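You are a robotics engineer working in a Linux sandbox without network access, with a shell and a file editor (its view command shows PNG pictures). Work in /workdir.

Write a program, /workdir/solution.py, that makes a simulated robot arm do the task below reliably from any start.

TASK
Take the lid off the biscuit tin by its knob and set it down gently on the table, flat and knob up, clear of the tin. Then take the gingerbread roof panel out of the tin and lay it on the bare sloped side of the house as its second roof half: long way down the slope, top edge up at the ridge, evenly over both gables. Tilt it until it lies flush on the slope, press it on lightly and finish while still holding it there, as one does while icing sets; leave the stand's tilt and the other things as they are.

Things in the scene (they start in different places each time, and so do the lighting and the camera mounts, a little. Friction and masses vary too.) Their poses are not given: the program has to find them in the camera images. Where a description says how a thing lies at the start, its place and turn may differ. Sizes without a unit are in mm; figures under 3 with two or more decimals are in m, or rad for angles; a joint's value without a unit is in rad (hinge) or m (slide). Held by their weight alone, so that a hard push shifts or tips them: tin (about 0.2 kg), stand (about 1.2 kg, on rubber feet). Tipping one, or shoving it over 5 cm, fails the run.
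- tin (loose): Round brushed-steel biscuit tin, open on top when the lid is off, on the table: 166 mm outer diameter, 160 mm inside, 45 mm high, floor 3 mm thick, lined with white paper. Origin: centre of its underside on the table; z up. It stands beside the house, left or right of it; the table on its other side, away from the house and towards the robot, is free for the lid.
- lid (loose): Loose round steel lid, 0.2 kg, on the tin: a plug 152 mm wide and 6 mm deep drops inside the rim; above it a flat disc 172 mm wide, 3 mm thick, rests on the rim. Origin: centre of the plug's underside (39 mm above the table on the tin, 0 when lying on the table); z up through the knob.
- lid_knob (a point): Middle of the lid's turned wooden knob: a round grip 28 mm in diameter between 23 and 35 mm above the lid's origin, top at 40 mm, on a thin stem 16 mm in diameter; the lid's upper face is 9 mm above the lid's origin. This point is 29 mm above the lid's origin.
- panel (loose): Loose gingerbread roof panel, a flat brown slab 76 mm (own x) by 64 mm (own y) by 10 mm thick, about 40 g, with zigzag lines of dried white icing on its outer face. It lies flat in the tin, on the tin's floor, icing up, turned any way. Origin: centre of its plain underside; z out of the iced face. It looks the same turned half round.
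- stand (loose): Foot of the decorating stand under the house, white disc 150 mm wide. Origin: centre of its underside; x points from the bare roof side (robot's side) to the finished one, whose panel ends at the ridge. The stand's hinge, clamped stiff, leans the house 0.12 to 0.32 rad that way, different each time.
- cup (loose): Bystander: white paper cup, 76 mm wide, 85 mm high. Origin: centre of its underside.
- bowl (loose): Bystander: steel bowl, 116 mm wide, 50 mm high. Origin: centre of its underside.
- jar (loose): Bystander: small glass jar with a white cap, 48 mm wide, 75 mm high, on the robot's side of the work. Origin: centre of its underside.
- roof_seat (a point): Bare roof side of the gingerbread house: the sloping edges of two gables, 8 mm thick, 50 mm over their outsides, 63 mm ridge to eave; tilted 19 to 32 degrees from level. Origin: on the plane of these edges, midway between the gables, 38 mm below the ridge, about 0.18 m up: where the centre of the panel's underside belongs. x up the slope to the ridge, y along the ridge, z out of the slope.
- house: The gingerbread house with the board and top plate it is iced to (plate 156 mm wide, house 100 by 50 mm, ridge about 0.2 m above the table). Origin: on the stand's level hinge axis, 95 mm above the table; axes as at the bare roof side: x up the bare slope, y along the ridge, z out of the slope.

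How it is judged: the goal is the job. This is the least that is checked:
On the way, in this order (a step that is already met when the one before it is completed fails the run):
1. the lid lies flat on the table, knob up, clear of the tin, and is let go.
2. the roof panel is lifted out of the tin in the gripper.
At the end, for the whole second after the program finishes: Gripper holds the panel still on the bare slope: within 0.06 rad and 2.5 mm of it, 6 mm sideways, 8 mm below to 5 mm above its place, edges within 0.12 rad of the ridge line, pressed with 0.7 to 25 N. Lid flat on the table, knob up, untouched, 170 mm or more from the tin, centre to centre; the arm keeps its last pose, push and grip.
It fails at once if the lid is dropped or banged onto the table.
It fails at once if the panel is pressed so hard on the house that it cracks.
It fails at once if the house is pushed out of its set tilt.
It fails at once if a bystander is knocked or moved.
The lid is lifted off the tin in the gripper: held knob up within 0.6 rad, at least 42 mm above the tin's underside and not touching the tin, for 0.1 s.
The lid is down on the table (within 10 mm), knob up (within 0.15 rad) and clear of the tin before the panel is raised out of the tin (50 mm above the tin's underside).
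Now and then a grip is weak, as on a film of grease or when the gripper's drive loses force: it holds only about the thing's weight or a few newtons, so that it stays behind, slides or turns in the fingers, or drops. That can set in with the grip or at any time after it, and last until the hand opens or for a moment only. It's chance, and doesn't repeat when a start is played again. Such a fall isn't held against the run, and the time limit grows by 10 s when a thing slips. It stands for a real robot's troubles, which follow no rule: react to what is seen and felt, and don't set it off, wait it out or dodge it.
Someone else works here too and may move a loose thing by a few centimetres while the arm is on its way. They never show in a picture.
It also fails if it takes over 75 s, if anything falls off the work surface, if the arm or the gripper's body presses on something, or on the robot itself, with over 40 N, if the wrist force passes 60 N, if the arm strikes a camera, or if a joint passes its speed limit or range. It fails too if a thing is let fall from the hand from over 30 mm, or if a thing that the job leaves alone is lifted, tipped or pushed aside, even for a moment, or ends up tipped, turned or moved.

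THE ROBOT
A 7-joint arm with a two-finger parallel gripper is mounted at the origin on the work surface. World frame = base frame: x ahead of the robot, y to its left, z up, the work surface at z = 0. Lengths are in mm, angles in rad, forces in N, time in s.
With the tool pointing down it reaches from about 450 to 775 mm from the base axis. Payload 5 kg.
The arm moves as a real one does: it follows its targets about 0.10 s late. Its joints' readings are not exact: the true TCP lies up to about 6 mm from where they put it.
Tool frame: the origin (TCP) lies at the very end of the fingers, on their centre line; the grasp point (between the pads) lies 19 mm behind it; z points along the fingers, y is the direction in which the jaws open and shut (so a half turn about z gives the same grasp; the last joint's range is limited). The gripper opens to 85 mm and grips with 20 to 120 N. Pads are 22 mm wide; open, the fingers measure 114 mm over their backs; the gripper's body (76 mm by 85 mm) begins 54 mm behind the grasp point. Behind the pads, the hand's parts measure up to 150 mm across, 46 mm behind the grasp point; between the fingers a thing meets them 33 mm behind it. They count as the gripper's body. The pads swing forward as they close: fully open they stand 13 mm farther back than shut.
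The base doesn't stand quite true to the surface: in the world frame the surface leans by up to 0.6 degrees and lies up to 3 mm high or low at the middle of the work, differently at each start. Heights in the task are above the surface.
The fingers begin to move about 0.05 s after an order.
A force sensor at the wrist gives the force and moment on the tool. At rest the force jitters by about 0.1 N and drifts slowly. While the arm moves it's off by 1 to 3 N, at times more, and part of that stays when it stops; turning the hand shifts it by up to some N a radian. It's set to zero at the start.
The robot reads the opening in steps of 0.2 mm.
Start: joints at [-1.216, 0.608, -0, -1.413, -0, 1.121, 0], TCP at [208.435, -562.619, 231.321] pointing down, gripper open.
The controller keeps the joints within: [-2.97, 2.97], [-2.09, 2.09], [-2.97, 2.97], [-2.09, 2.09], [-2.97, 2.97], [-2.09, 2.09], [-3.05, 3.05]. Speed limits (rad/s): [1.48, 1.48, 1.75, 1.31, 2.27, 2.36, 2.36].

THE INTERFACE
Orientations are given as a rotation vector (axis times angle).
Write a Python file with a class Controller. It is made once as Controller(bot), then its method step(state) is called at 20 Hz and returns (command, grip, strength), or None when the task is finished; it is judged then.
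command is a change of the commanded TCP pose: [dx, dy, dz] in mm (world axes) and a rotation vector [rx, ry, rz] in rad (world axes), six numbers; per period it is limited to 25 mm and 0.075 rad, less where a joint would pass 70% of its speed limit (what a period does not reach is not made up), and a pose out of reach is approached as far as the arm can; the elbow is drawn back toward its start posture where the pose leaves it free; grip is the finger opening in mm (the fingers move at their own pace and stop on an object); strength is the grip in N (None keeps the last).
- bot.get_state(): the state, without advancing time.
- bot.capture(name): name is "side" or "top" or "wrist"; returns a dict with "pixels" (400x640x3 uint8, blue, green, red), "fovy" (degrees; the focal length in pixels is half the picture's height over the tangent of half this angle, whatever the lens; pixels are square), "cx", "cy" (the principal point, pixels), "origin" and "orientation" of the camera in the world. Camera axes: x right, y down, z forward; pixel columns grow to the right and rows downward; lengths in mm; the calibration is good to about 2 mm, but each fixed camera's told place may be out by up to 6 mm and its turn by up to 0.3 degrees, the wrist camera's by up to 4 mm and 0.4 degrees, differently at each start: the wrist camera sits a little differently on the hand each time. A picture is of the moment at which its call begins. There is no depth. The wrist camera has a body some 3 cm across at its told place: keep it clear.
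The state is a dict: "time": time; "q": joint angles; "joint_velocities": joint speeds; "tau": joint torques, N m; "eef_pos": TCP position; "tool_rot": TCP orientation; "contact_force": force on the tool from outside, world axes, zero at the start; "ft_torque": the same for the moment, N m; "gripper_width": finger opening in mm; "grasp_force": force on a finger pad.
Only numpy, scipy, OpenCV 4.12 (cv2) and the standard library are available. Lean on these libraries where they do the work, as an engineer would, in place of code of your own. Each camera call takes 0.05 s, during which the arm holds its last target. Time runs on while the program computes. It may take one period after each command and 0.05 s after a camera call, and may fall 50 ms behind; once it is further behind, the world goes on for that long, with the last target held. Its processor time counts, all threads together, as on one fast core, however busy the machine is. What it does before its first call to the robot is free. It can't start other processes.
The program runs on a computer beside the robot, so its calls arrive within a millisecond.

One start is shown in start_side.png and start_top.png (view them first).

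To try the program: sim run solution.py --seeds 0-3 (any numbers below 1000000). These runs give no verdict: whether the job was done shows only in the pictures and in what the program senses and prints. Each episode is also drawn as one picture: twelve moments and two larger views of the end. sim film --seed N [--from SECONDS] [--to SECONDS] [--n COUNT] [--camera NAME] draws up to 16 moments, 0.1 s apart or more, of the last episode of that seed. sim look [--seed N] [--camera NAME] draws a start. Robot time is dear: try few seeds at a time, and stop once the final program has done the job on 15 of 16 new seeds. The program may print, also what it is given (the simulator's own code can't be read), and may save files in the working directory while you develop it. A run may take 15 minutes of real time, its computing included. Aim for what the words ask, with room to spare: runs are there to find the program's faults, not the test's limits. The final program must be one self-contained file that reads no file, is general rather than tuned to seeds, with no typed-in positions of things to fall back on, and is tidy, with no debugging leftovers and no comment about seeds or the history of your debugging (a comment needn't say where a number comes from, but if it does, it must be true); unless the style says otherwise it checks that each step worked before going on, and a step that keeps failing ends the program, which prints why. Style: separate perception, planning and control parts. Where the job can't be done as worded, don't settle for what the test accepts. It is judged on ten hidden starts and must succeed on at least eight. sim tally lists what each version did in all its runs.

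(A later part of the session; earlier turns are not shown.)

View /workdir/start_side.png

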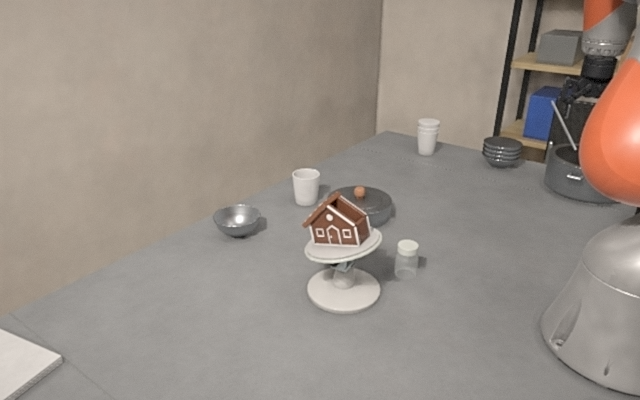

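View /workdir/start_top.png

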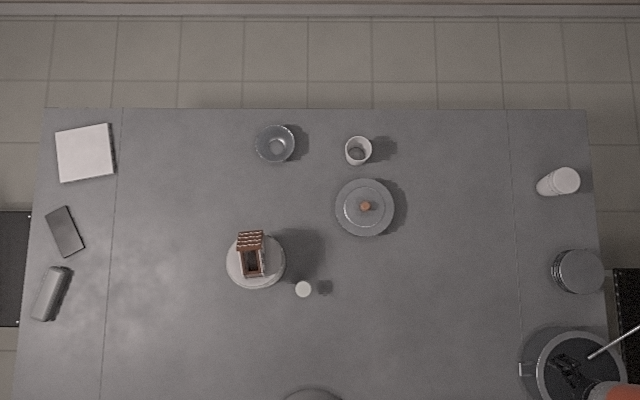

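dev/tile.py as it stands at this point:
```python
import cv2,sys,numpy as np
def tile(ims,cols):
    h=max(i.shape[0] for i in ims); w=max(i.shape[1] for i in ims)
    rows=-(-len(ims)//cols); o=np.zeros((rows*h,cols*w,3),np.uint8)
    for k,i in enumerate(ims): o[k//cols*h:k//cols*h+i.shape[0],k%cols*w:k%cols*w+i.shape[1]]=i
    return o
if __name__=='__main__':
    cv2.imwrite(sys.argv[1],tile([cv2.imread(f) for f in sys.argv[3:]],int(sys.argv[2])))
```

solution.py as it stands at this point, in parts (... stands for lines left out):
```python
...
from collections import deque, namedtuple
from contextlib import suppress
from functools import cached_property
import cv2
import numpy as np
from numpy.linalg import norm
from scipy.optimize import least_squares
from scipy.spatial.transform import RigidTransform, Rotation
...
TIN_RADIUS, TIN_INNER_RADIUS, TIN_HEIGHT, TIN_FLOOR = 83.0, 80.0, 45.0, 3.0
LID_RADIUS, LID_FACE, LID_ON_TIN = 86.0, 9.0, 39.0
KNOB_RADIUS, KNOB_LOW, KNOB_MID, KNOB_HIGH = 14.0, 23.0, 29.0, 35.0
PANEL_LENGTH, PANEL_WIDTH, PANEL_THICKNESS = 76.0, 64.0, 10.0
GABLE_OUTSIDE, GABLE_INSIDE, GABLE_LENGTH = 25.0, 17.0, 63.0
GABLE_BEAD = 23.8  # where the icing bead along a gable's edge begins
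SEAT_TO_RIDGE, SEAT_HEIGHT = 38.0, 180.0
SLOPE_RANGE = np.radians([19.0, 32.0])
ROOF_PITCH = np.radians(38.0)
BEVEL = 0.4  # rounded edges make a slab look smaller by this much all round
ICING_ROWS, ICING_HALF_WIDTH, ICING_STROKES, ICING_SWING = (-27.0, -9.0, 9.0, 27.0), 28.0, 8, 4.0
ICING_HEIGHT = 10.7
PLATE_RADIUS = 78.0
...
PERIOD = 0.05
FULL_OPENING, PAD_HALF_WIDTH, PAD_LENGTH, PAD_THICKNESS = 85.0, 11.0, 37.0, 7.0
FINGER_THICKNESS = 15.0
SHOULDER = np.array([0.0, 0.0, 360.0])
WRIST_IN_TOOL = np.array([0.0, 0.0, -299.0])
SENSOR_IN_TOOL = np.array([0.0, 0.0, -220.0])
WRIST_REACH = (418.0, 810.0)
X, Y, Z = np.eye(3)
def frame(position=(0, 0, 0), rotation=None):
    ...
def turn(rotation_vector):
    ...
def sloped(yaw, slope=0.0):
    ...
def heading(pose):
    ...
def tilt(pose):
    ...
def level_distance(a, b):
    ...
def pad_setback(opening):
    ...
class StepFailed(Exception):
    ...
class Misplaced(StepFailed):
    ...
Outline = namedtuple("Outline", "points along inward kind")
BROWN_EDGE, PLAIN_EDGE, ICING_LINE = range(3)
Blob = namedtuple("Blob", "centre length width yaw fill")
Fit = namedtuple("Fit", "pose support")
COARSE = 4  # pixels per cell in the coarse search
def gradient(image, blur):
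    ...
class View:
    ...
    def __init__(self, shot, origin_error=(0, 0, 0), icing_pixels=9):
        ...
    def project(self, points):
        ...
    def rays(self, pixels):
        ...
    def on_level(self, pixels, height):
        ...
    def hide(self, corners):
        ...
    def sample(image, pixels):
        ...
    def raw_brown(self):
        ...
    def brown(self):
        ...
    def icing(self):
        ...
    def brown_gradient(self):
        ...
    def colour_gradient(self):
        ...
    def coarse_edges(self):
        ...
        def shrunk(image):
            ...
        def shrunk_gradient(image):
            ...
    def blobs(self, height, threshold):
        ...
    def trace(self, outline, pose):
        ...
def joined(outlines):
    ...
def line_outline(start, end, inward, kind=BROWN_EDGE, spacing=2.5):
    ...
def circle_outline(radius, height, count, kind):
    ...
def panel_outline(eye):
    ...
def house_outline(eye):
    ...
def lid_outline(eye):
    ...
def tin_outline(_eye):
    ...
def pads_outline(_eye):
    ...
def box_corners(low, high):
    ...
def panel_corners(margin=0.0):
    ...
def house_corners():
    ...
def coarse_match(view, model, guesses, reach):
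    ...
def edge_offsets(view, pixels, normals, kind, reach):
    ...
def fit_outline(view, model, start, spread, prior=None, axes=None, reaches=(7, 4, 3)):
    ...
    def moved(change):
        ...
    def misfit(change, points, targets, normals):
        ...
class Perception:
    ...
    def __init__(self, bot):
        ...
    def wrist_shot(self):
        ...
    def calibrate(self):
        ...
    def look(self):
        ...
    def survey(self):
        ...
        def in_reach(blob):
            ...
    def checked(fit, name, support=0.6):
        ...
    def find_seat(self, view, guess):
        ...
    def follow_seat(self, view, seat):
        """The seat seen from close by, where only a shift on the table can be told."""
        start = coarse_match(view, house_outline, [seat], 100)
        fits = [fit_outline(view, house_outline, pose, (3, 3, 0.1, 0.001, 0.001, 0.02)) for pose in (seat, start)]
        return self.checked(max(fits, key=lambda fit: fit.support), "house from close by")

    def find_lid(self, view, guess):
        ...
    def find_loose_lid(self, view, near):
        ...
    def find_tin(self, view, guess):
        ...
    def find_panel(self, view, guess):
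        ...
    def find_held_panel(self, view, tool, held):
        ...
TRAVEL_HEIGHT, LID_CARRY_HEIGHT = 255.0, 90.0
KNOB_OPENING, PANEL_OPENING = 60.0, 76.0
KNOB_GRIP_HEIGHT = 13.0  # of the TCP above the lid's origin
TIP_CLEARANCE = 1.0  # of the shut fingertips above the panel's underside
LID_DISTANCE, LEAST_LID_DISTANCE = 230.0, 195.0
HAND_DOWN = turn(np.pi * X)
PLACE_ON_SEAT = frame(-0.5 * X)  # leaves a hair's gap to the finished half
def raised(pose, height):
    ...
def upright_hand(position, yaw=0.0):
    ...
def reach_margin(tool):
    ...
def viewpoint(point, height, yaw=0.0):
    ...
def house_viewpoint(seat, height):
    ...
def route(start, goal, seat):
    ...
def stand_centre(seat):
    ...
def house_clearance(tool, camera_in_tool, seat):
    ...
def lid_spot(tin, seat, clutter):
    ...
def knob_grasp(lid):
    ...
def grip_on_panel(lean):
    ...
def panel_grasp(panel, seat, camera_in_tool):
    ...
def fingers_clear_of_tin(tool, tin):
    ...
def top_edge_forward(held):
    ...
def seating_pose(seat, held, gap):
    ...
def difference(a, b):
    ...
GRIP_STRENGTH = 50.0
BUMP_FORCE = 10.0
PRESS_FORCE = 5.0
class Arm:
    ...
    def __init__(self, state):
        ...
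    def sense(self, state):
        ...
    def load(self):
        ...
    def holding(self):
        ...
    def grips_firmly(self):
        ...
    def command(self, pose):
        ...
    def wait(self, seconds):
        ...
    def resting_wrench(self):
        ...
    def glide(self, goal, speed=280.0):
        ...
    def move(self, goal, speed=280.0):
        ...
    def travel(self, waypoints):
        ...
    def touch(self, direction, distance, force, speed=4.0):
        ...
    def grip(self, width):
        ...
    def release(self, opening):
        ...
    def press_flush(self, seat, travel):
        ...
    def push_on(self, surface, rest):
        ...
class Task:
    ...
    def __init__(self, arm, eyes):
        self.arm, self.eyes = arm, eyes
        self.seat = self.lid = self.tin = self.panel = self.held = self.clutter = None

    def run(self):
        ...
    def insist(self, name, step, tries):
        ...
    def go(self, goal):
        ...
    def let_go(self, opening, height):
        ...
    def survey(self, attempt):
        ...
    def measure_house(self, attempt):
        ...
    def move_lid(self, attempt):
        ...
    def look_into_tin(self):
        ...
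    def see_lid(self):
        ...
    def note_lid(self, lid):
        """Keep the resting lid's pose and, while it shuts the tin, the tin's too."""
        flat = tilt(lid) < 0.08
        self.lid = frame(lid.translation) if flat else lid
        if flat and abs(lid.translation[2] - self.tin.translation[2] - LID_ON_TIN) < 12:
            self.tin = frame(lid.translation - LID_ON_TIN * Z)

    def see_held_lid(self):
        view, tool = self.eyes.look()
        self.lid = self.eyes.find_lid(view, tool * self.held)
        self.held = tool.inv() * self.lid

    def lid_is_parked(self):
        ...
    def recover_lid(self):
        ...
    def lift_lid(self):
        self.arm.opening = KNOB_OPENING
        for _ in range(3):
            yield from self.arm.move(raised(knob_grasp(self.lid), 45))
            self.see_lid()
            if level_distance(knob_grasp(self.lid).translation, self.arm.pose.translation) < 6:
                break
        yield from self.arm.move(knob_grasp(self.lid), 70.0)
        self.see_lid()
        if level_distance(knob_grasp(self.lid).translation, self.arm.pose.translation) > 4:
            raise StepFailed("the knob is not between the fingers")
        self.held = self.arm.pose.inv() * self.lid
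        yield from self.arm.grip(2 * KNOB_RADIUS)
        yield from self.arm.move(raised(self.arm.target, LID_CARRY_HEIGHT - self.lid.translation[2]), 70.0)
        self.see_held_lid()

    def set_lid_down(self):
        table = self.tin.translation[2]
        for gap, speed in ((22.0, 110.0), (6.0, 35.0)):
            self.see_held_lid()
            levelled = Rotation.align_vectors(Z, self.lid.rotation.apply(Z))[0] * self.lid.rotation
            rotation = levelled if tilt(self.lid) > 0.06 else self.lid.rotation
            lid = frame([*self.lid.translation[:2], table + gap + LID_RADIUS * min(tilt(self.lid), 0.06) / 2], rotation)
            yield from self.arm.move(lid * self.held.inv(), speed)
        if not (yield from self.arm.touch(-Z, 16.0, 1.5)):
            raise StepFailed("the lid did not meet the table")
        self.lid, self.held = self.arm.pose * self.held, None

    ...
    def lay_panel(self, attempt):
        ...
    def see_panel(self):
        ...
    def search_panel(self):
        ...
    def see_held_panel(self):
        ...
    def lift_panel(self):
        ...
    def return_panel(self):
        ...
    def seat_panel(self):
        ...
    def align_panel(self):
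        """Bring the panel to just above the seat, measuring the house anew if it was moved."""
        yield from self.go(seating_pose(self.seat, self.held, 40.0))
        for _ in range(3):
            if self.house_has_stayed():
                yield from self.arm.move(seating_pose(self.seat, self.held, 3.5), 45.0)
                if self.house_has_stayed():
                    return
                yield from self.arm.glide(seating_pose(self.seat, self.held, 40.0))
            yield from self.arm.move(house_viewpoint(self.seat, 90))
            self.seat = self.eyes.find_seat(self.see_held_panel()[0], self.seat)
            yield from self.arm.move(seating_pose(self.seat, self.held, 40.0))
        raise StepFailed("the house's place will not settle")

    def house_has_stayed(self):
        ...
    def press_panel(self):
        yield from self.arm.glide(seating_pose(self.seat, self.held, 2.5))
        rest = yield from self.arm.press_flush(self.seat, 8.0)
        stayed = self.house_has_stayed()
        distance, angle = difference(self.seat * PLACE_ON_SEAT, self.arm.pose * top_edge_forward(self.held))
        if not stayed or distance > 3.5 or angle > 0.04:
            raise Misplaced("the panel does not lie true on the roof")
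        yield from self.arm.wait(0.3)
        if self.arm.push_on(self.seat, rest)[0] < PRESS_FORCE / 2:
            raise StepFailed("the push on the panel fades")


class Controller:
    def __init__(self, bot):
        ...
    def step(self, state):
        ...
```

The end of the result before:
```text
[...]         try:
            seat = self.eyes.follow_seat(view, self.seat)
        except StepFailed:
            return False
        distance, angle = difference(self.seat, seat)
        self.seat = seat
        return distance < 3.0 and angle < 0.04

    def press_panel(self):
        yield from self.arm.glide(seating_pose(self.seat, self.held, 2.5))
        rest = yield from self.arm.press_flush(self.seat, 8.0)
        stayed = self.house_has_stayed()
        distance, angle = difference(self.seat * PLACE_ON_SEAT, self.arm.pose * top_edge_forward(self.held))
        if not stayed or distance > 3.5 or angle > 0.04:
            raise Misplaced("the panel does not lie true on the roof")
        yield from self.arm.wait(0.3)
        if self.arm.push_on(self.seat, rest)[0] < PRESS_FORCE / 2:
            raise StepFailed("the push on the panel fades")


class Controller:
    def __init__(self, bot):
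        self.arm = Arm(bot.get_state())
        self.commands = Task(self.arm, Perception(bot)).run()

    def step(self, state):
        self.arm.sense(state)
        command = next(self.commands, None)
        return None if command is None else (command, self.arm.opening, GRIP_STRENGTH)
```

```bash
cd /workdir; python3 - <<'E'
exec(open('dev/ed.py').read())
rep('''        fits = [fit_outline(view, house_outline, pose, (3, 3, 0.1, 0.001, 0.001, 0.02)) for pose in (seat, start)]''','''        spread = (3, 3, 0.1, 0.001, 0.001, 0.02)
        fits = [fit_outline(view, house_outline, pose, spread) for pose in (seat, start)]''')
rep('''            lid = frame([*self.lid.translation[:2], table + gap + LID_RADIUS * min(tilt(self.lid), 0.06) / 2], rotation)''','''            droop = LID_RADIUS * min(tilt(self.lid), 0.06) / 2
            lid = frame([*self.lid.translation[:2], table + gap + droop], rotation)''')
between('''        """Keep the resting lid's pose''',"    def see_held_lid",'''        """Keep the resting lid's pose and, until it is first lifted, the tin's beneath it."""
        self.lid = frame(lid.translation) if tilt(lid) < 0.08 else lid
        if self.tin_shut:
            self.tin = frame(lid.translation - LID_ON_TIN * Z)

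''')
rep("self.clutter = None\n","self.clutter = None\n        self.tin_shut = True\n")
rep("        yield from self.arm.grip(2 * KNOB_RADIUS)\n","        yield from self.arm.grip(2 * KNOB_RADIUS)\n        self.tin_shut = False\n")
rep("self.held, 3.5), 45.0)","self.held, 7.0), 50.0)");rep("self.held, 2.5))","self.held, 2.5), 10.0)")
rep('''                break
        yield from self.arm.move(knob_grasp''','''                break
        else:
            raise StepFailed("the lid's place will not settle")
        yield from self.arm.move(knob_grasp''')
save()
E
(for s in 100-103 104-107 108-111 112-115; do sim run solution.py --seeds $s > dev/o_$s.txt & sleep 2; done; wait); cat dev/o_1*.txt | grep -v 'printed'
```

```text
seed 100: ran (37.41 s, 0.41 s of it while the program computed)
  peaks (forces smoothed over 0.04 s; joint_speed as a share of its limit): {'wrist_N': 14.87, 'joint_speed': 0.64}
    Try 1 to move the lid failed: it slipped out of the fingers.
    Done: holding the panel on the roof.
seed 101: ran (32.32 s, 0.17 s of it while the program computed)
  peaks (forces smoothed over 0.04 s; joint_speed as a share of its limit): {'wrist_N': 16.0, 'joint_speed': 0.54}
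    Done: holding the panel on the roof.
seed 102: ran (34.0 s, 0.25 s of it while the program computed)
  peaks (forces smoothed over 0.04 s; joint_speed as a share of its limit): {'wrist_N': 15.23, 'joint_speed': 0.5}
    Done: holding the panel on the roof.
seed 103: ran (33.86 s, 0.26 s of it while the program computed)
  peaks (forces smoothed over 0.04 s; joint_speed as a share of its limit): {'wrist_N': 13.48, 'joint_speed': 0.69}
    Done: holding the panel on the roof.
seed 100 drawn, picture: /workdir/pics/film_32_100.png
seed 101 drawn, picture: /workdir/pics/film_32_101.png
seed 102 drawn, picture: /workdir/pics/film_32_102.png
seed 103 drawn, picture: /workdir/pics/film_32_103.png
4 run
seed 104: ran (36.9 s, 0.25 s of it while the program computed)
  peaks (forces smoothed over 0.04 s; joint_speed as a share of its limit): {'wrist_N': 12.9, 'joint_speed': 0.7}
    Done: holding the panel on the roof.
seed 105: ran (32.8 s, 0.15 s of it while the program computed)
  peaks (forces smoothed over 0.04 s; joint_speed as a share of its limit): {'wrist_N': 12.47, 'joint_speed': 0.7}
    Done: holding the panel on the roof.
seed 106: ran (34.78 s, 0.23 s of it while the program computed)
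  peaks (forces smoothed over 0.04 s; joint_speed as a share of its limit): {'wrist_N': 13.26, 'joint_speed': 0.68}
    Done: holding the panel on the roof.
seed 107: ran (32.56 s, 0.16 s of it while the program computed)
  peaks (forces smoothed over 0.04 s; joint_speed as a share of its limit): {'wrist_N': 10.42, 'joint_speed': 0.7}
    Done: holding the panel on the roof.
seed 104 drawn, picture: /workdir/pics/film_36_104.png
seed 105 drawn, picture: /workdir/pics/film_36_105.png
seed 106 drawn, picture: /workdir/pics/film_36_106.png
seed 107 drawn, picture: /workdir/pics/film_36_107.png
4 run
seed 108: ran (34.2 s, 0.3 s of it while the program computed)
  peaks (forces smoothed over 0.04 s; joint_speed as a share of its limit): {'wrist_N': 16.32, 'joint_speed': 0.49}
    Done: holding the panel on the roof.
seed 109: ran (41.88 s, 0.28 s of it while the program computed)
  peaks (forces smoothed over 0.04 s; joint_speed as a share of its limit): {'wrist_N': 19.28, 'joint_speed': 0.5}
    Try 1 to lay the panel failed: poor grip: 63.9 mm wide, 4.3 N.
    Done: holding the panel on the roof.
seed 110: ran (32.07 s, 0.17 s of it while the program computed)
  peaks (forces smoothed over 0.04 s; joint_speed as a share of its limit): {'wrist_N': 15.42, 'joint_speed': 0.49}
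    Done: holding the panel on the roof.
seed 111: ran (32.62 s, 0.27 s of it while the program computed)
  peaks (forces smoothed over 0.04 s; joint_speed as a share of its limit): {'wrist_N': 20.36, 'joint_speed': 0.66}
    Done: holding the panel on the roof.
seed 108 drawn, picture: /workdir/pics/film_40_108.png
seed 109 drawn, picture: /workdir/pics/film_40_109.png
seed 110 drawn, picture: /workdir/pics/film_40_110.png
seed 111 drawn, picture: /workdir/pics/film_40_111.png
4 run
seed 112: ran (40.72 s, 0.57 s of it while the program computed)
  peaks (forces smoothed over 0.04 s; joint_speed as a share of its limit): {'wrist_N': 28.1, 'joint_speed': 0.69}
    Try 1 to move the lid failed: it slipped out of the fingers.
    Done: holding the panel on the roof.
seed 113: ran (51.64 s, 0.34 s of it while the program computed)
  peaks (forces smoothed over 0.04 s; joint_speed as a share of its limit): {'wrist_N': 21.42, 'joint_speed': 0.54}
    Try 1 to lay the panel failed: the panel gives way instead of bearing on the roof.
    Done: holding the panel on the roof.
seed 114: ran (50.38 s, 0.33 s of it while the program computed)
  peaks (forces smoothed over 0.04 s; joint_speed as a share of its limit): {'wrist_N': 21.1, 'joint_speed': 0.54}
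    Try 1 to lay the panel failed: the hand met something on its way.
    Done: holding the panel on the roof.
seed 115: ran (33.12 s, 0.28 s of it while the program computed)
  peaks (forces smoothed over 0.04 s; joint_speed as a share of its limit): {'wrist_N': 18.12, 'joint_speed': 0.54}
    Done: holding the panel on the roof.
seed 112 drawn, picture: /workdir/pics/film_44_112.png
seed 113 drawn, picture: /workdir/pics/film_44_113.png
seed 114 drawn, picture: /workdir/pics/film_44_114.png
seed 115 drawn, picture: /workdir/pics/film_44_115.png
4 run
```

```bash
cd /workdir; python3 - <<'E'
import cv2,glob,sys;sys.path.insert(0,'dev');from tile import tile
o=[]
for s in range(100,116):
    im=cv2.imread(glob.glob('pics/film_*_%d.png'%s)[0])[675:]
    im=cv2.hconcat([im[60:440,170:440],im[60:440,720:1100]]);o.append(cv2.putText(im,str(s),(5,25),0,.8,(0,0,255),2))
cv2.imwrite('dev/a.png',cv2.resize(tile(o,4),None,fx=.76,fy=.76,interpolation=3))
E
sim film --seed 114 --from 20 --to 31 --n 16 --camera wrist; sim tally | tail -20
```

View /workdir/dev/a.png

View /workdir/pics/film_44_114.png

View /workdir/pics/film_44_112.png

```text
picture: /workdir/pics/part_0_114.png
versions 1-1: 2 runs
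version 2, dev/p1.py: 1 runs, on seeds 0; peak wrist force 2 N, highest fall 0 mm, largest shift of a thing to be left alone 0 mm
version 3, dev/p2.py: 1 runs, on seeds 1; peak wrist force 53 N, highest fall 0 mm, largest shift of a thing to be left alone 2 mm
version 4, dev/p2.py: 1 runs, on seeds 1; peak wrist force 46 N, highest fall 0 mm, largest shift of a thing to be left alone 0 mm
version 5, dev/logged.py: 1 runs, on seeds 0; peak wrist force 12 N, highest fall 0 mm, largest shift of a thing to be left alone 0 mm
version 6, dev/logged.py: 3 runs, on seeds 6,20,28; peak wrist force 16 N, highest fall 0 mm, largest shift of a thing to be left alone 0 mm
version 7, dev/logged.py: 4 runs, on seeds 6,20,29,34; peak wrist force 62 N, highest fall 94 mm, largest shift of a thing to be left alone 0 mm
version 8, dev/logged.py: 8 runs, on seeds 2-9; peak wrist force 17 N, highest fall 0 mm, largest shift of a thing to be left alone 0 mm
version 9, dev/logged.py: 1 runs, on seeds 10; peak wrist force 18 N, highest fall 0 mm, largest shift of a thing to be left alone 0 mm
version 10, dev/logged.py: 1 runs, on seeds 17; peak wrist force 13 N, highest fall 0 mm, largest shift of a thing to be left alone 0 mm
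version 11, dev/logged.py: 1 runs, on seeds 11; peak wrist force 17 N, highest fall 0 mm, largest shift of a thing to be left alone 0 mm
version 12, dev/logged.py: 4 runs, on seeds 25,37,39,45; peak wrist force 22 N, highest fall 0 mm, largest shift of a thing to be left alone 0 mm
version 13, solution.py as it stands: 16 runs, on seeds 100-115; peak wrist force 28 N, highest fall 0 mm, largest shift of a thing to be left alone 0 mm
```

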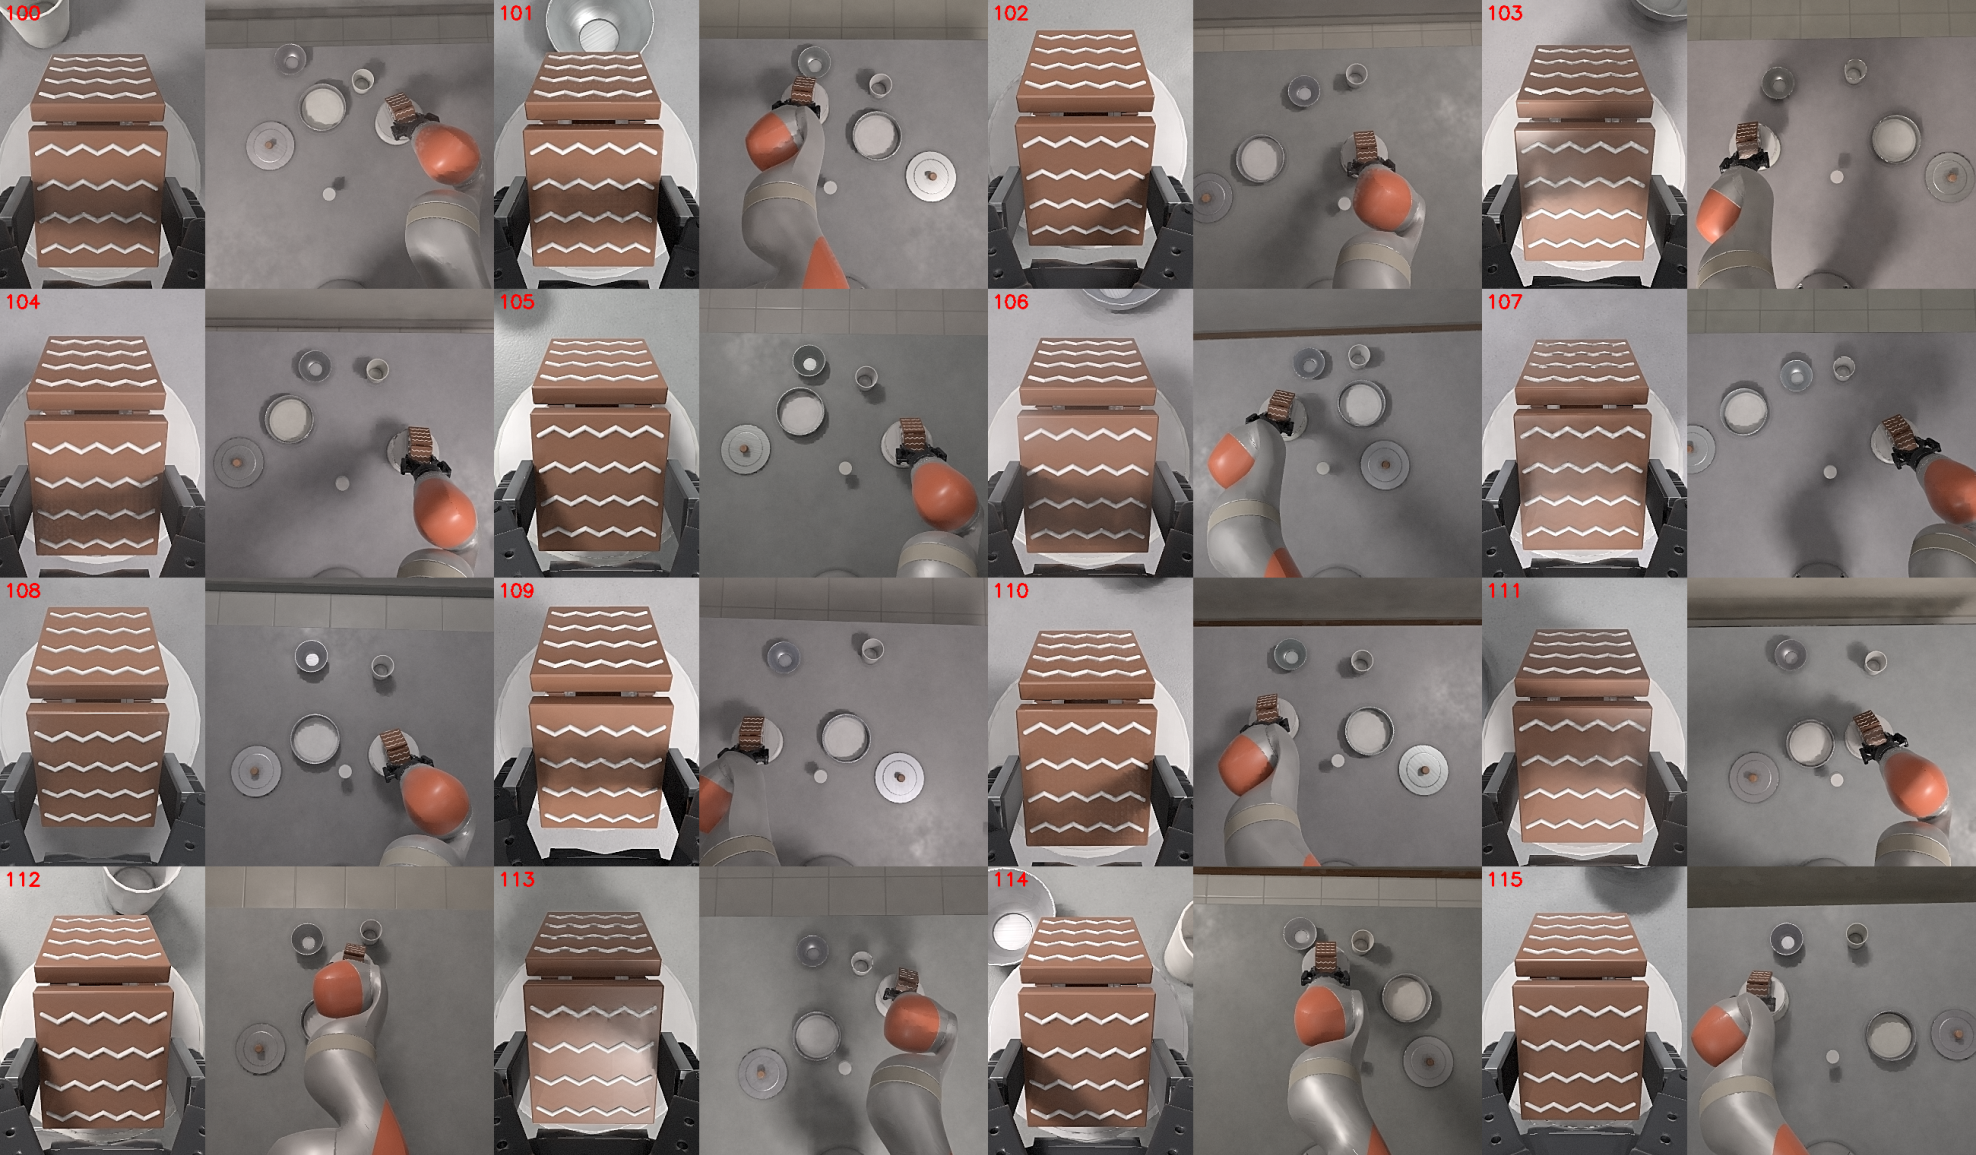

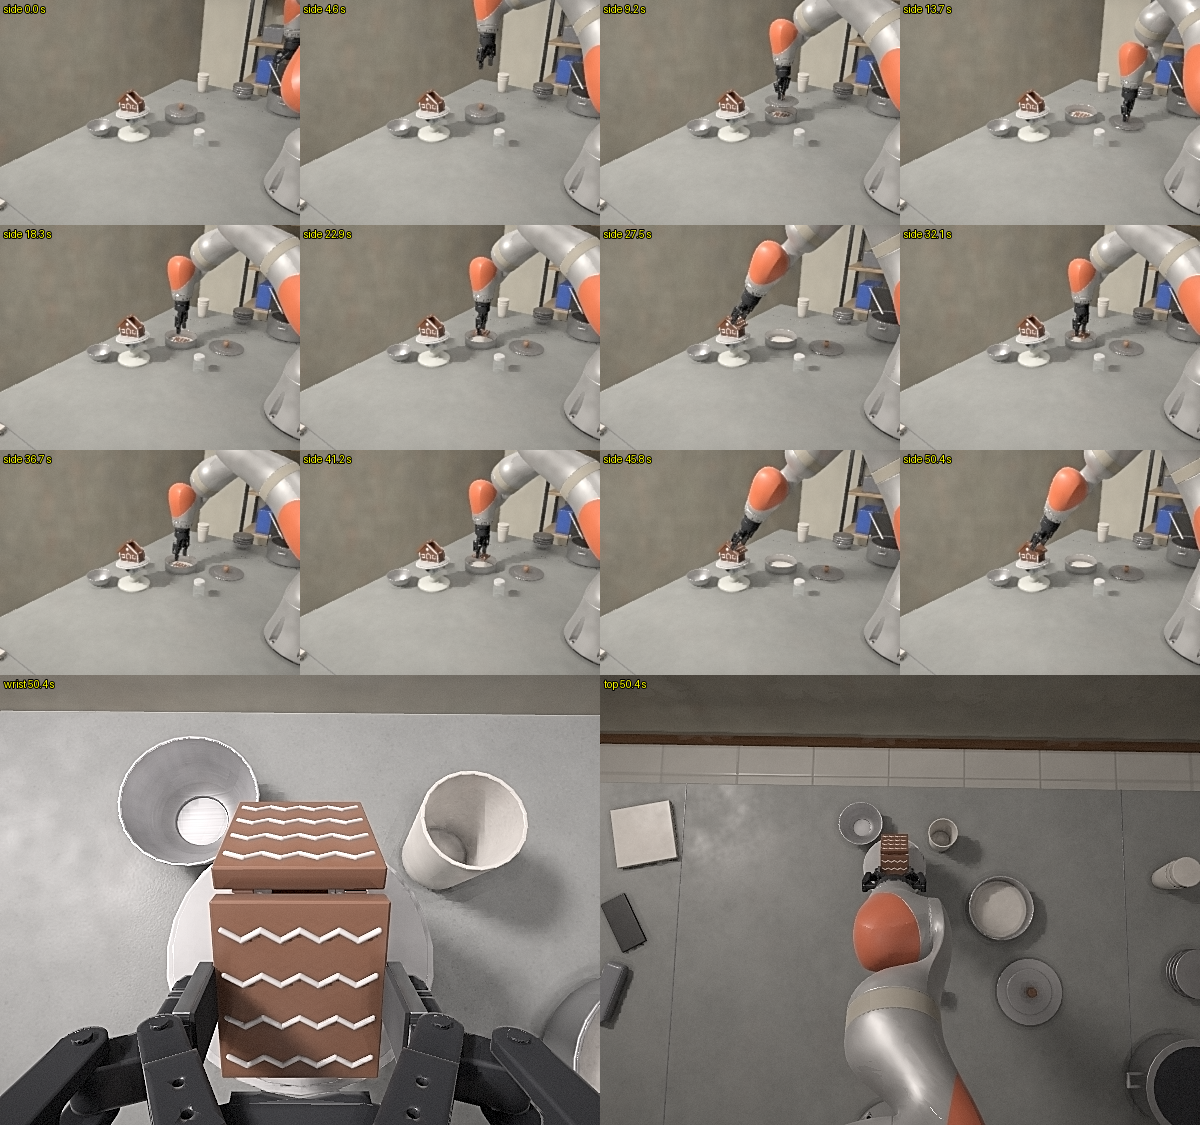

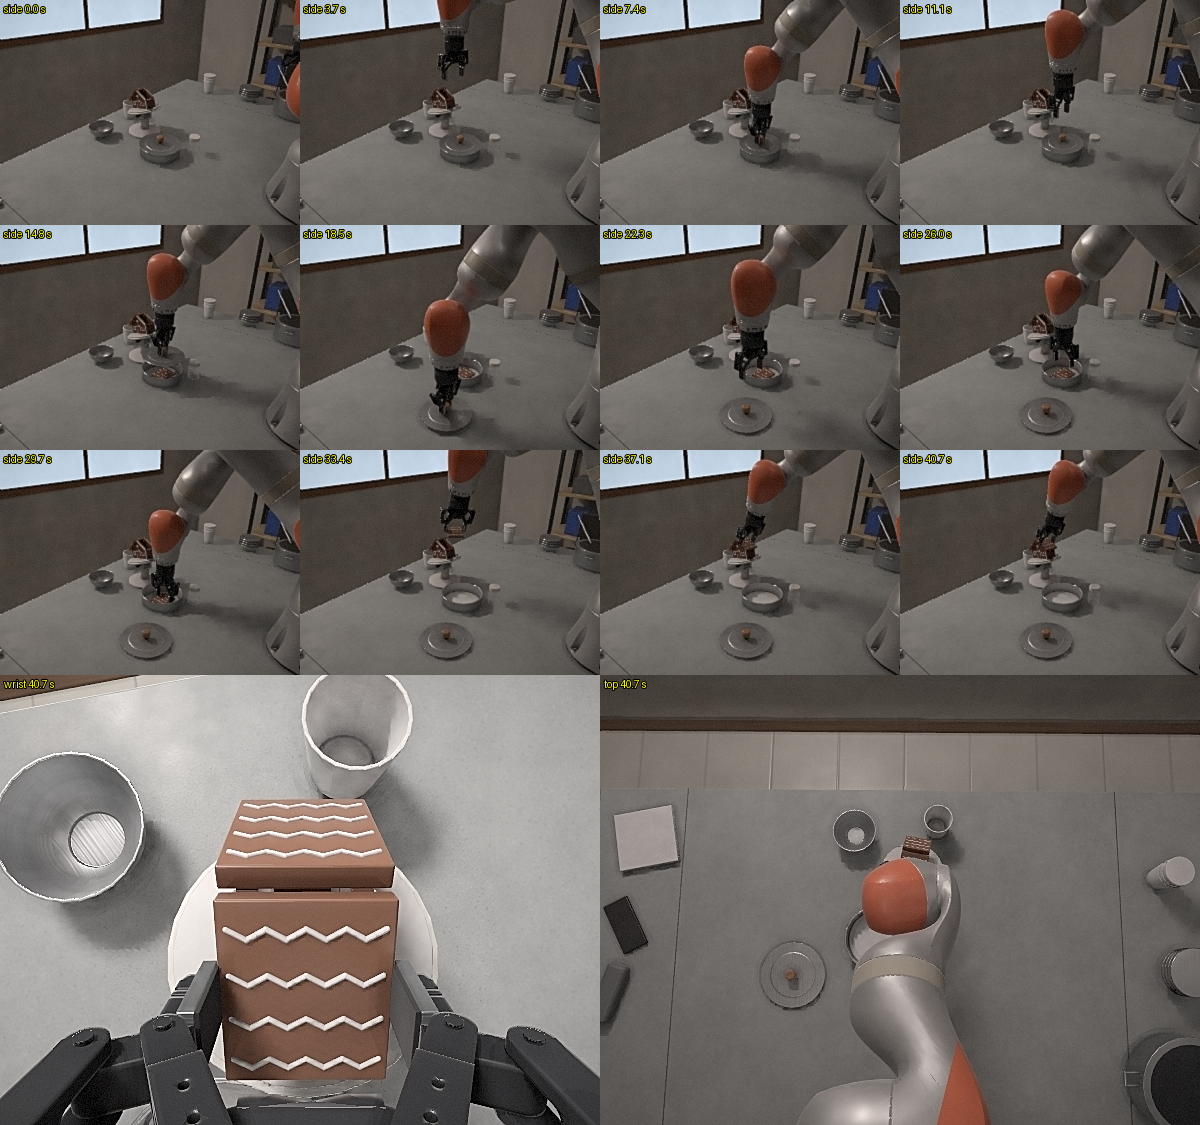

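```bash
cd /workdir; cp $(sim film --seed 114 --from 25.8 --to 28.8 --n 16 --camera wrist | sed 's/picture: //') dev/a.png; cp $(sim film --seed 113 --from 26 --to 33.5 --n 16 --camera wrist | sed 's/picture: //') dev/b.png
```

View /workdir/dev/a.png

View /workdir/dev/b.png

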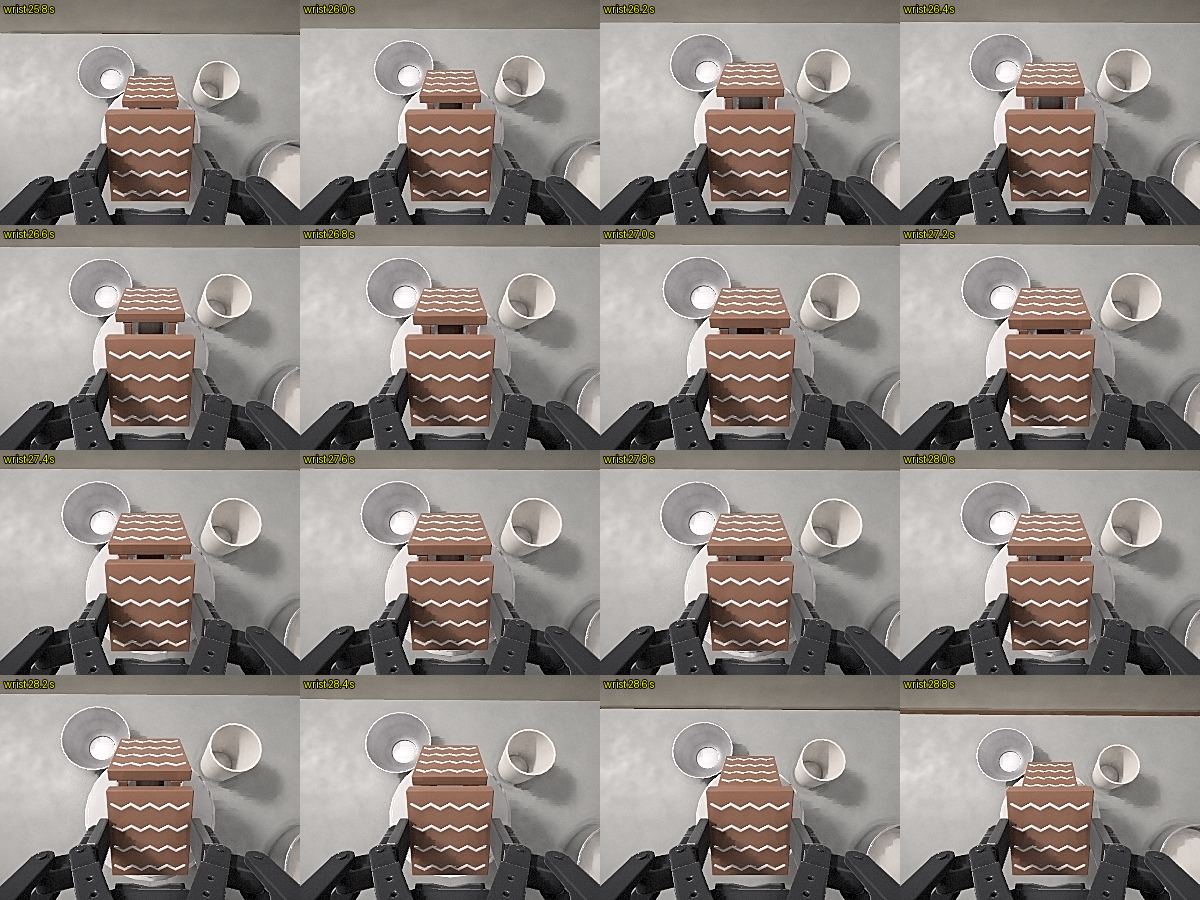

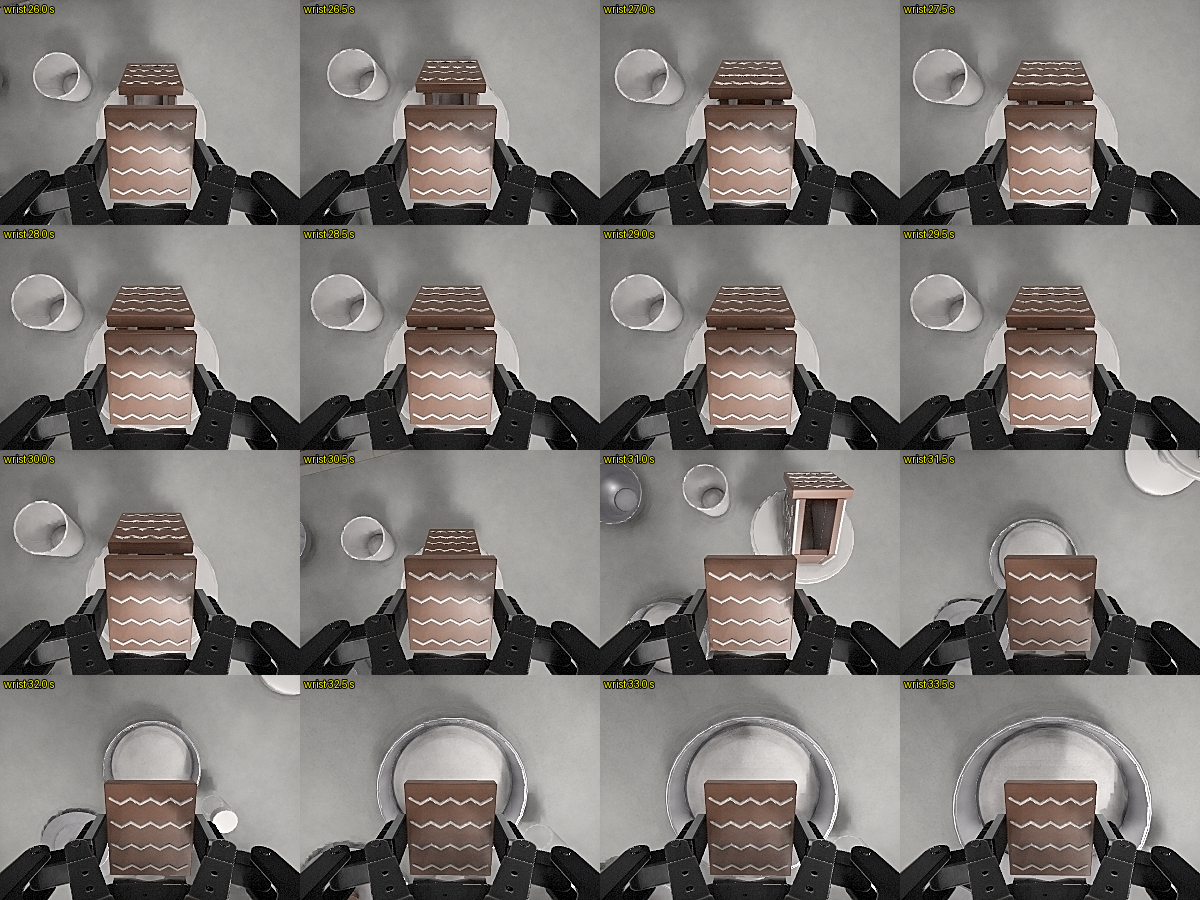

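```bash
cd /workdir; python3 -m pyflakes solution.py; grep -n -i 'seed\|open(\|pickle\|debug\|print(' solution.py; for n in $(grep -o '\b[A-Z][A-Z_]\{3,\}\b' solution.py | sort -u); do [ $(grep -ow $n solution.py | wc -l) -lt 2 ] && echo unused $n; done; wc -l solution.py; sim tally | tail -1
```

```text
837:            print("Done: holding the panel on the roof.")
839:            print(f"Stopped: {failure}.")
847:                print(f"Try {attempt + 1} to {name} failed: {reason}.")
unused BORDER_CONSTANT
unused CHAIN_APPROX_NONE
unused INTER_AREA
unused INTER_CUBIC
unused MORPH_CLOSE
unused MORPH_ELLIPSE
unused RETR_EXTERNAL
unused TM_CCORR
1089 solution.py
version 13, solution.py as it stands: 16 runs, on seeds 100-115; peak wrist force 28 N, highest fall 0 mm, largest shift of a thing to be left alone 0 mm
```

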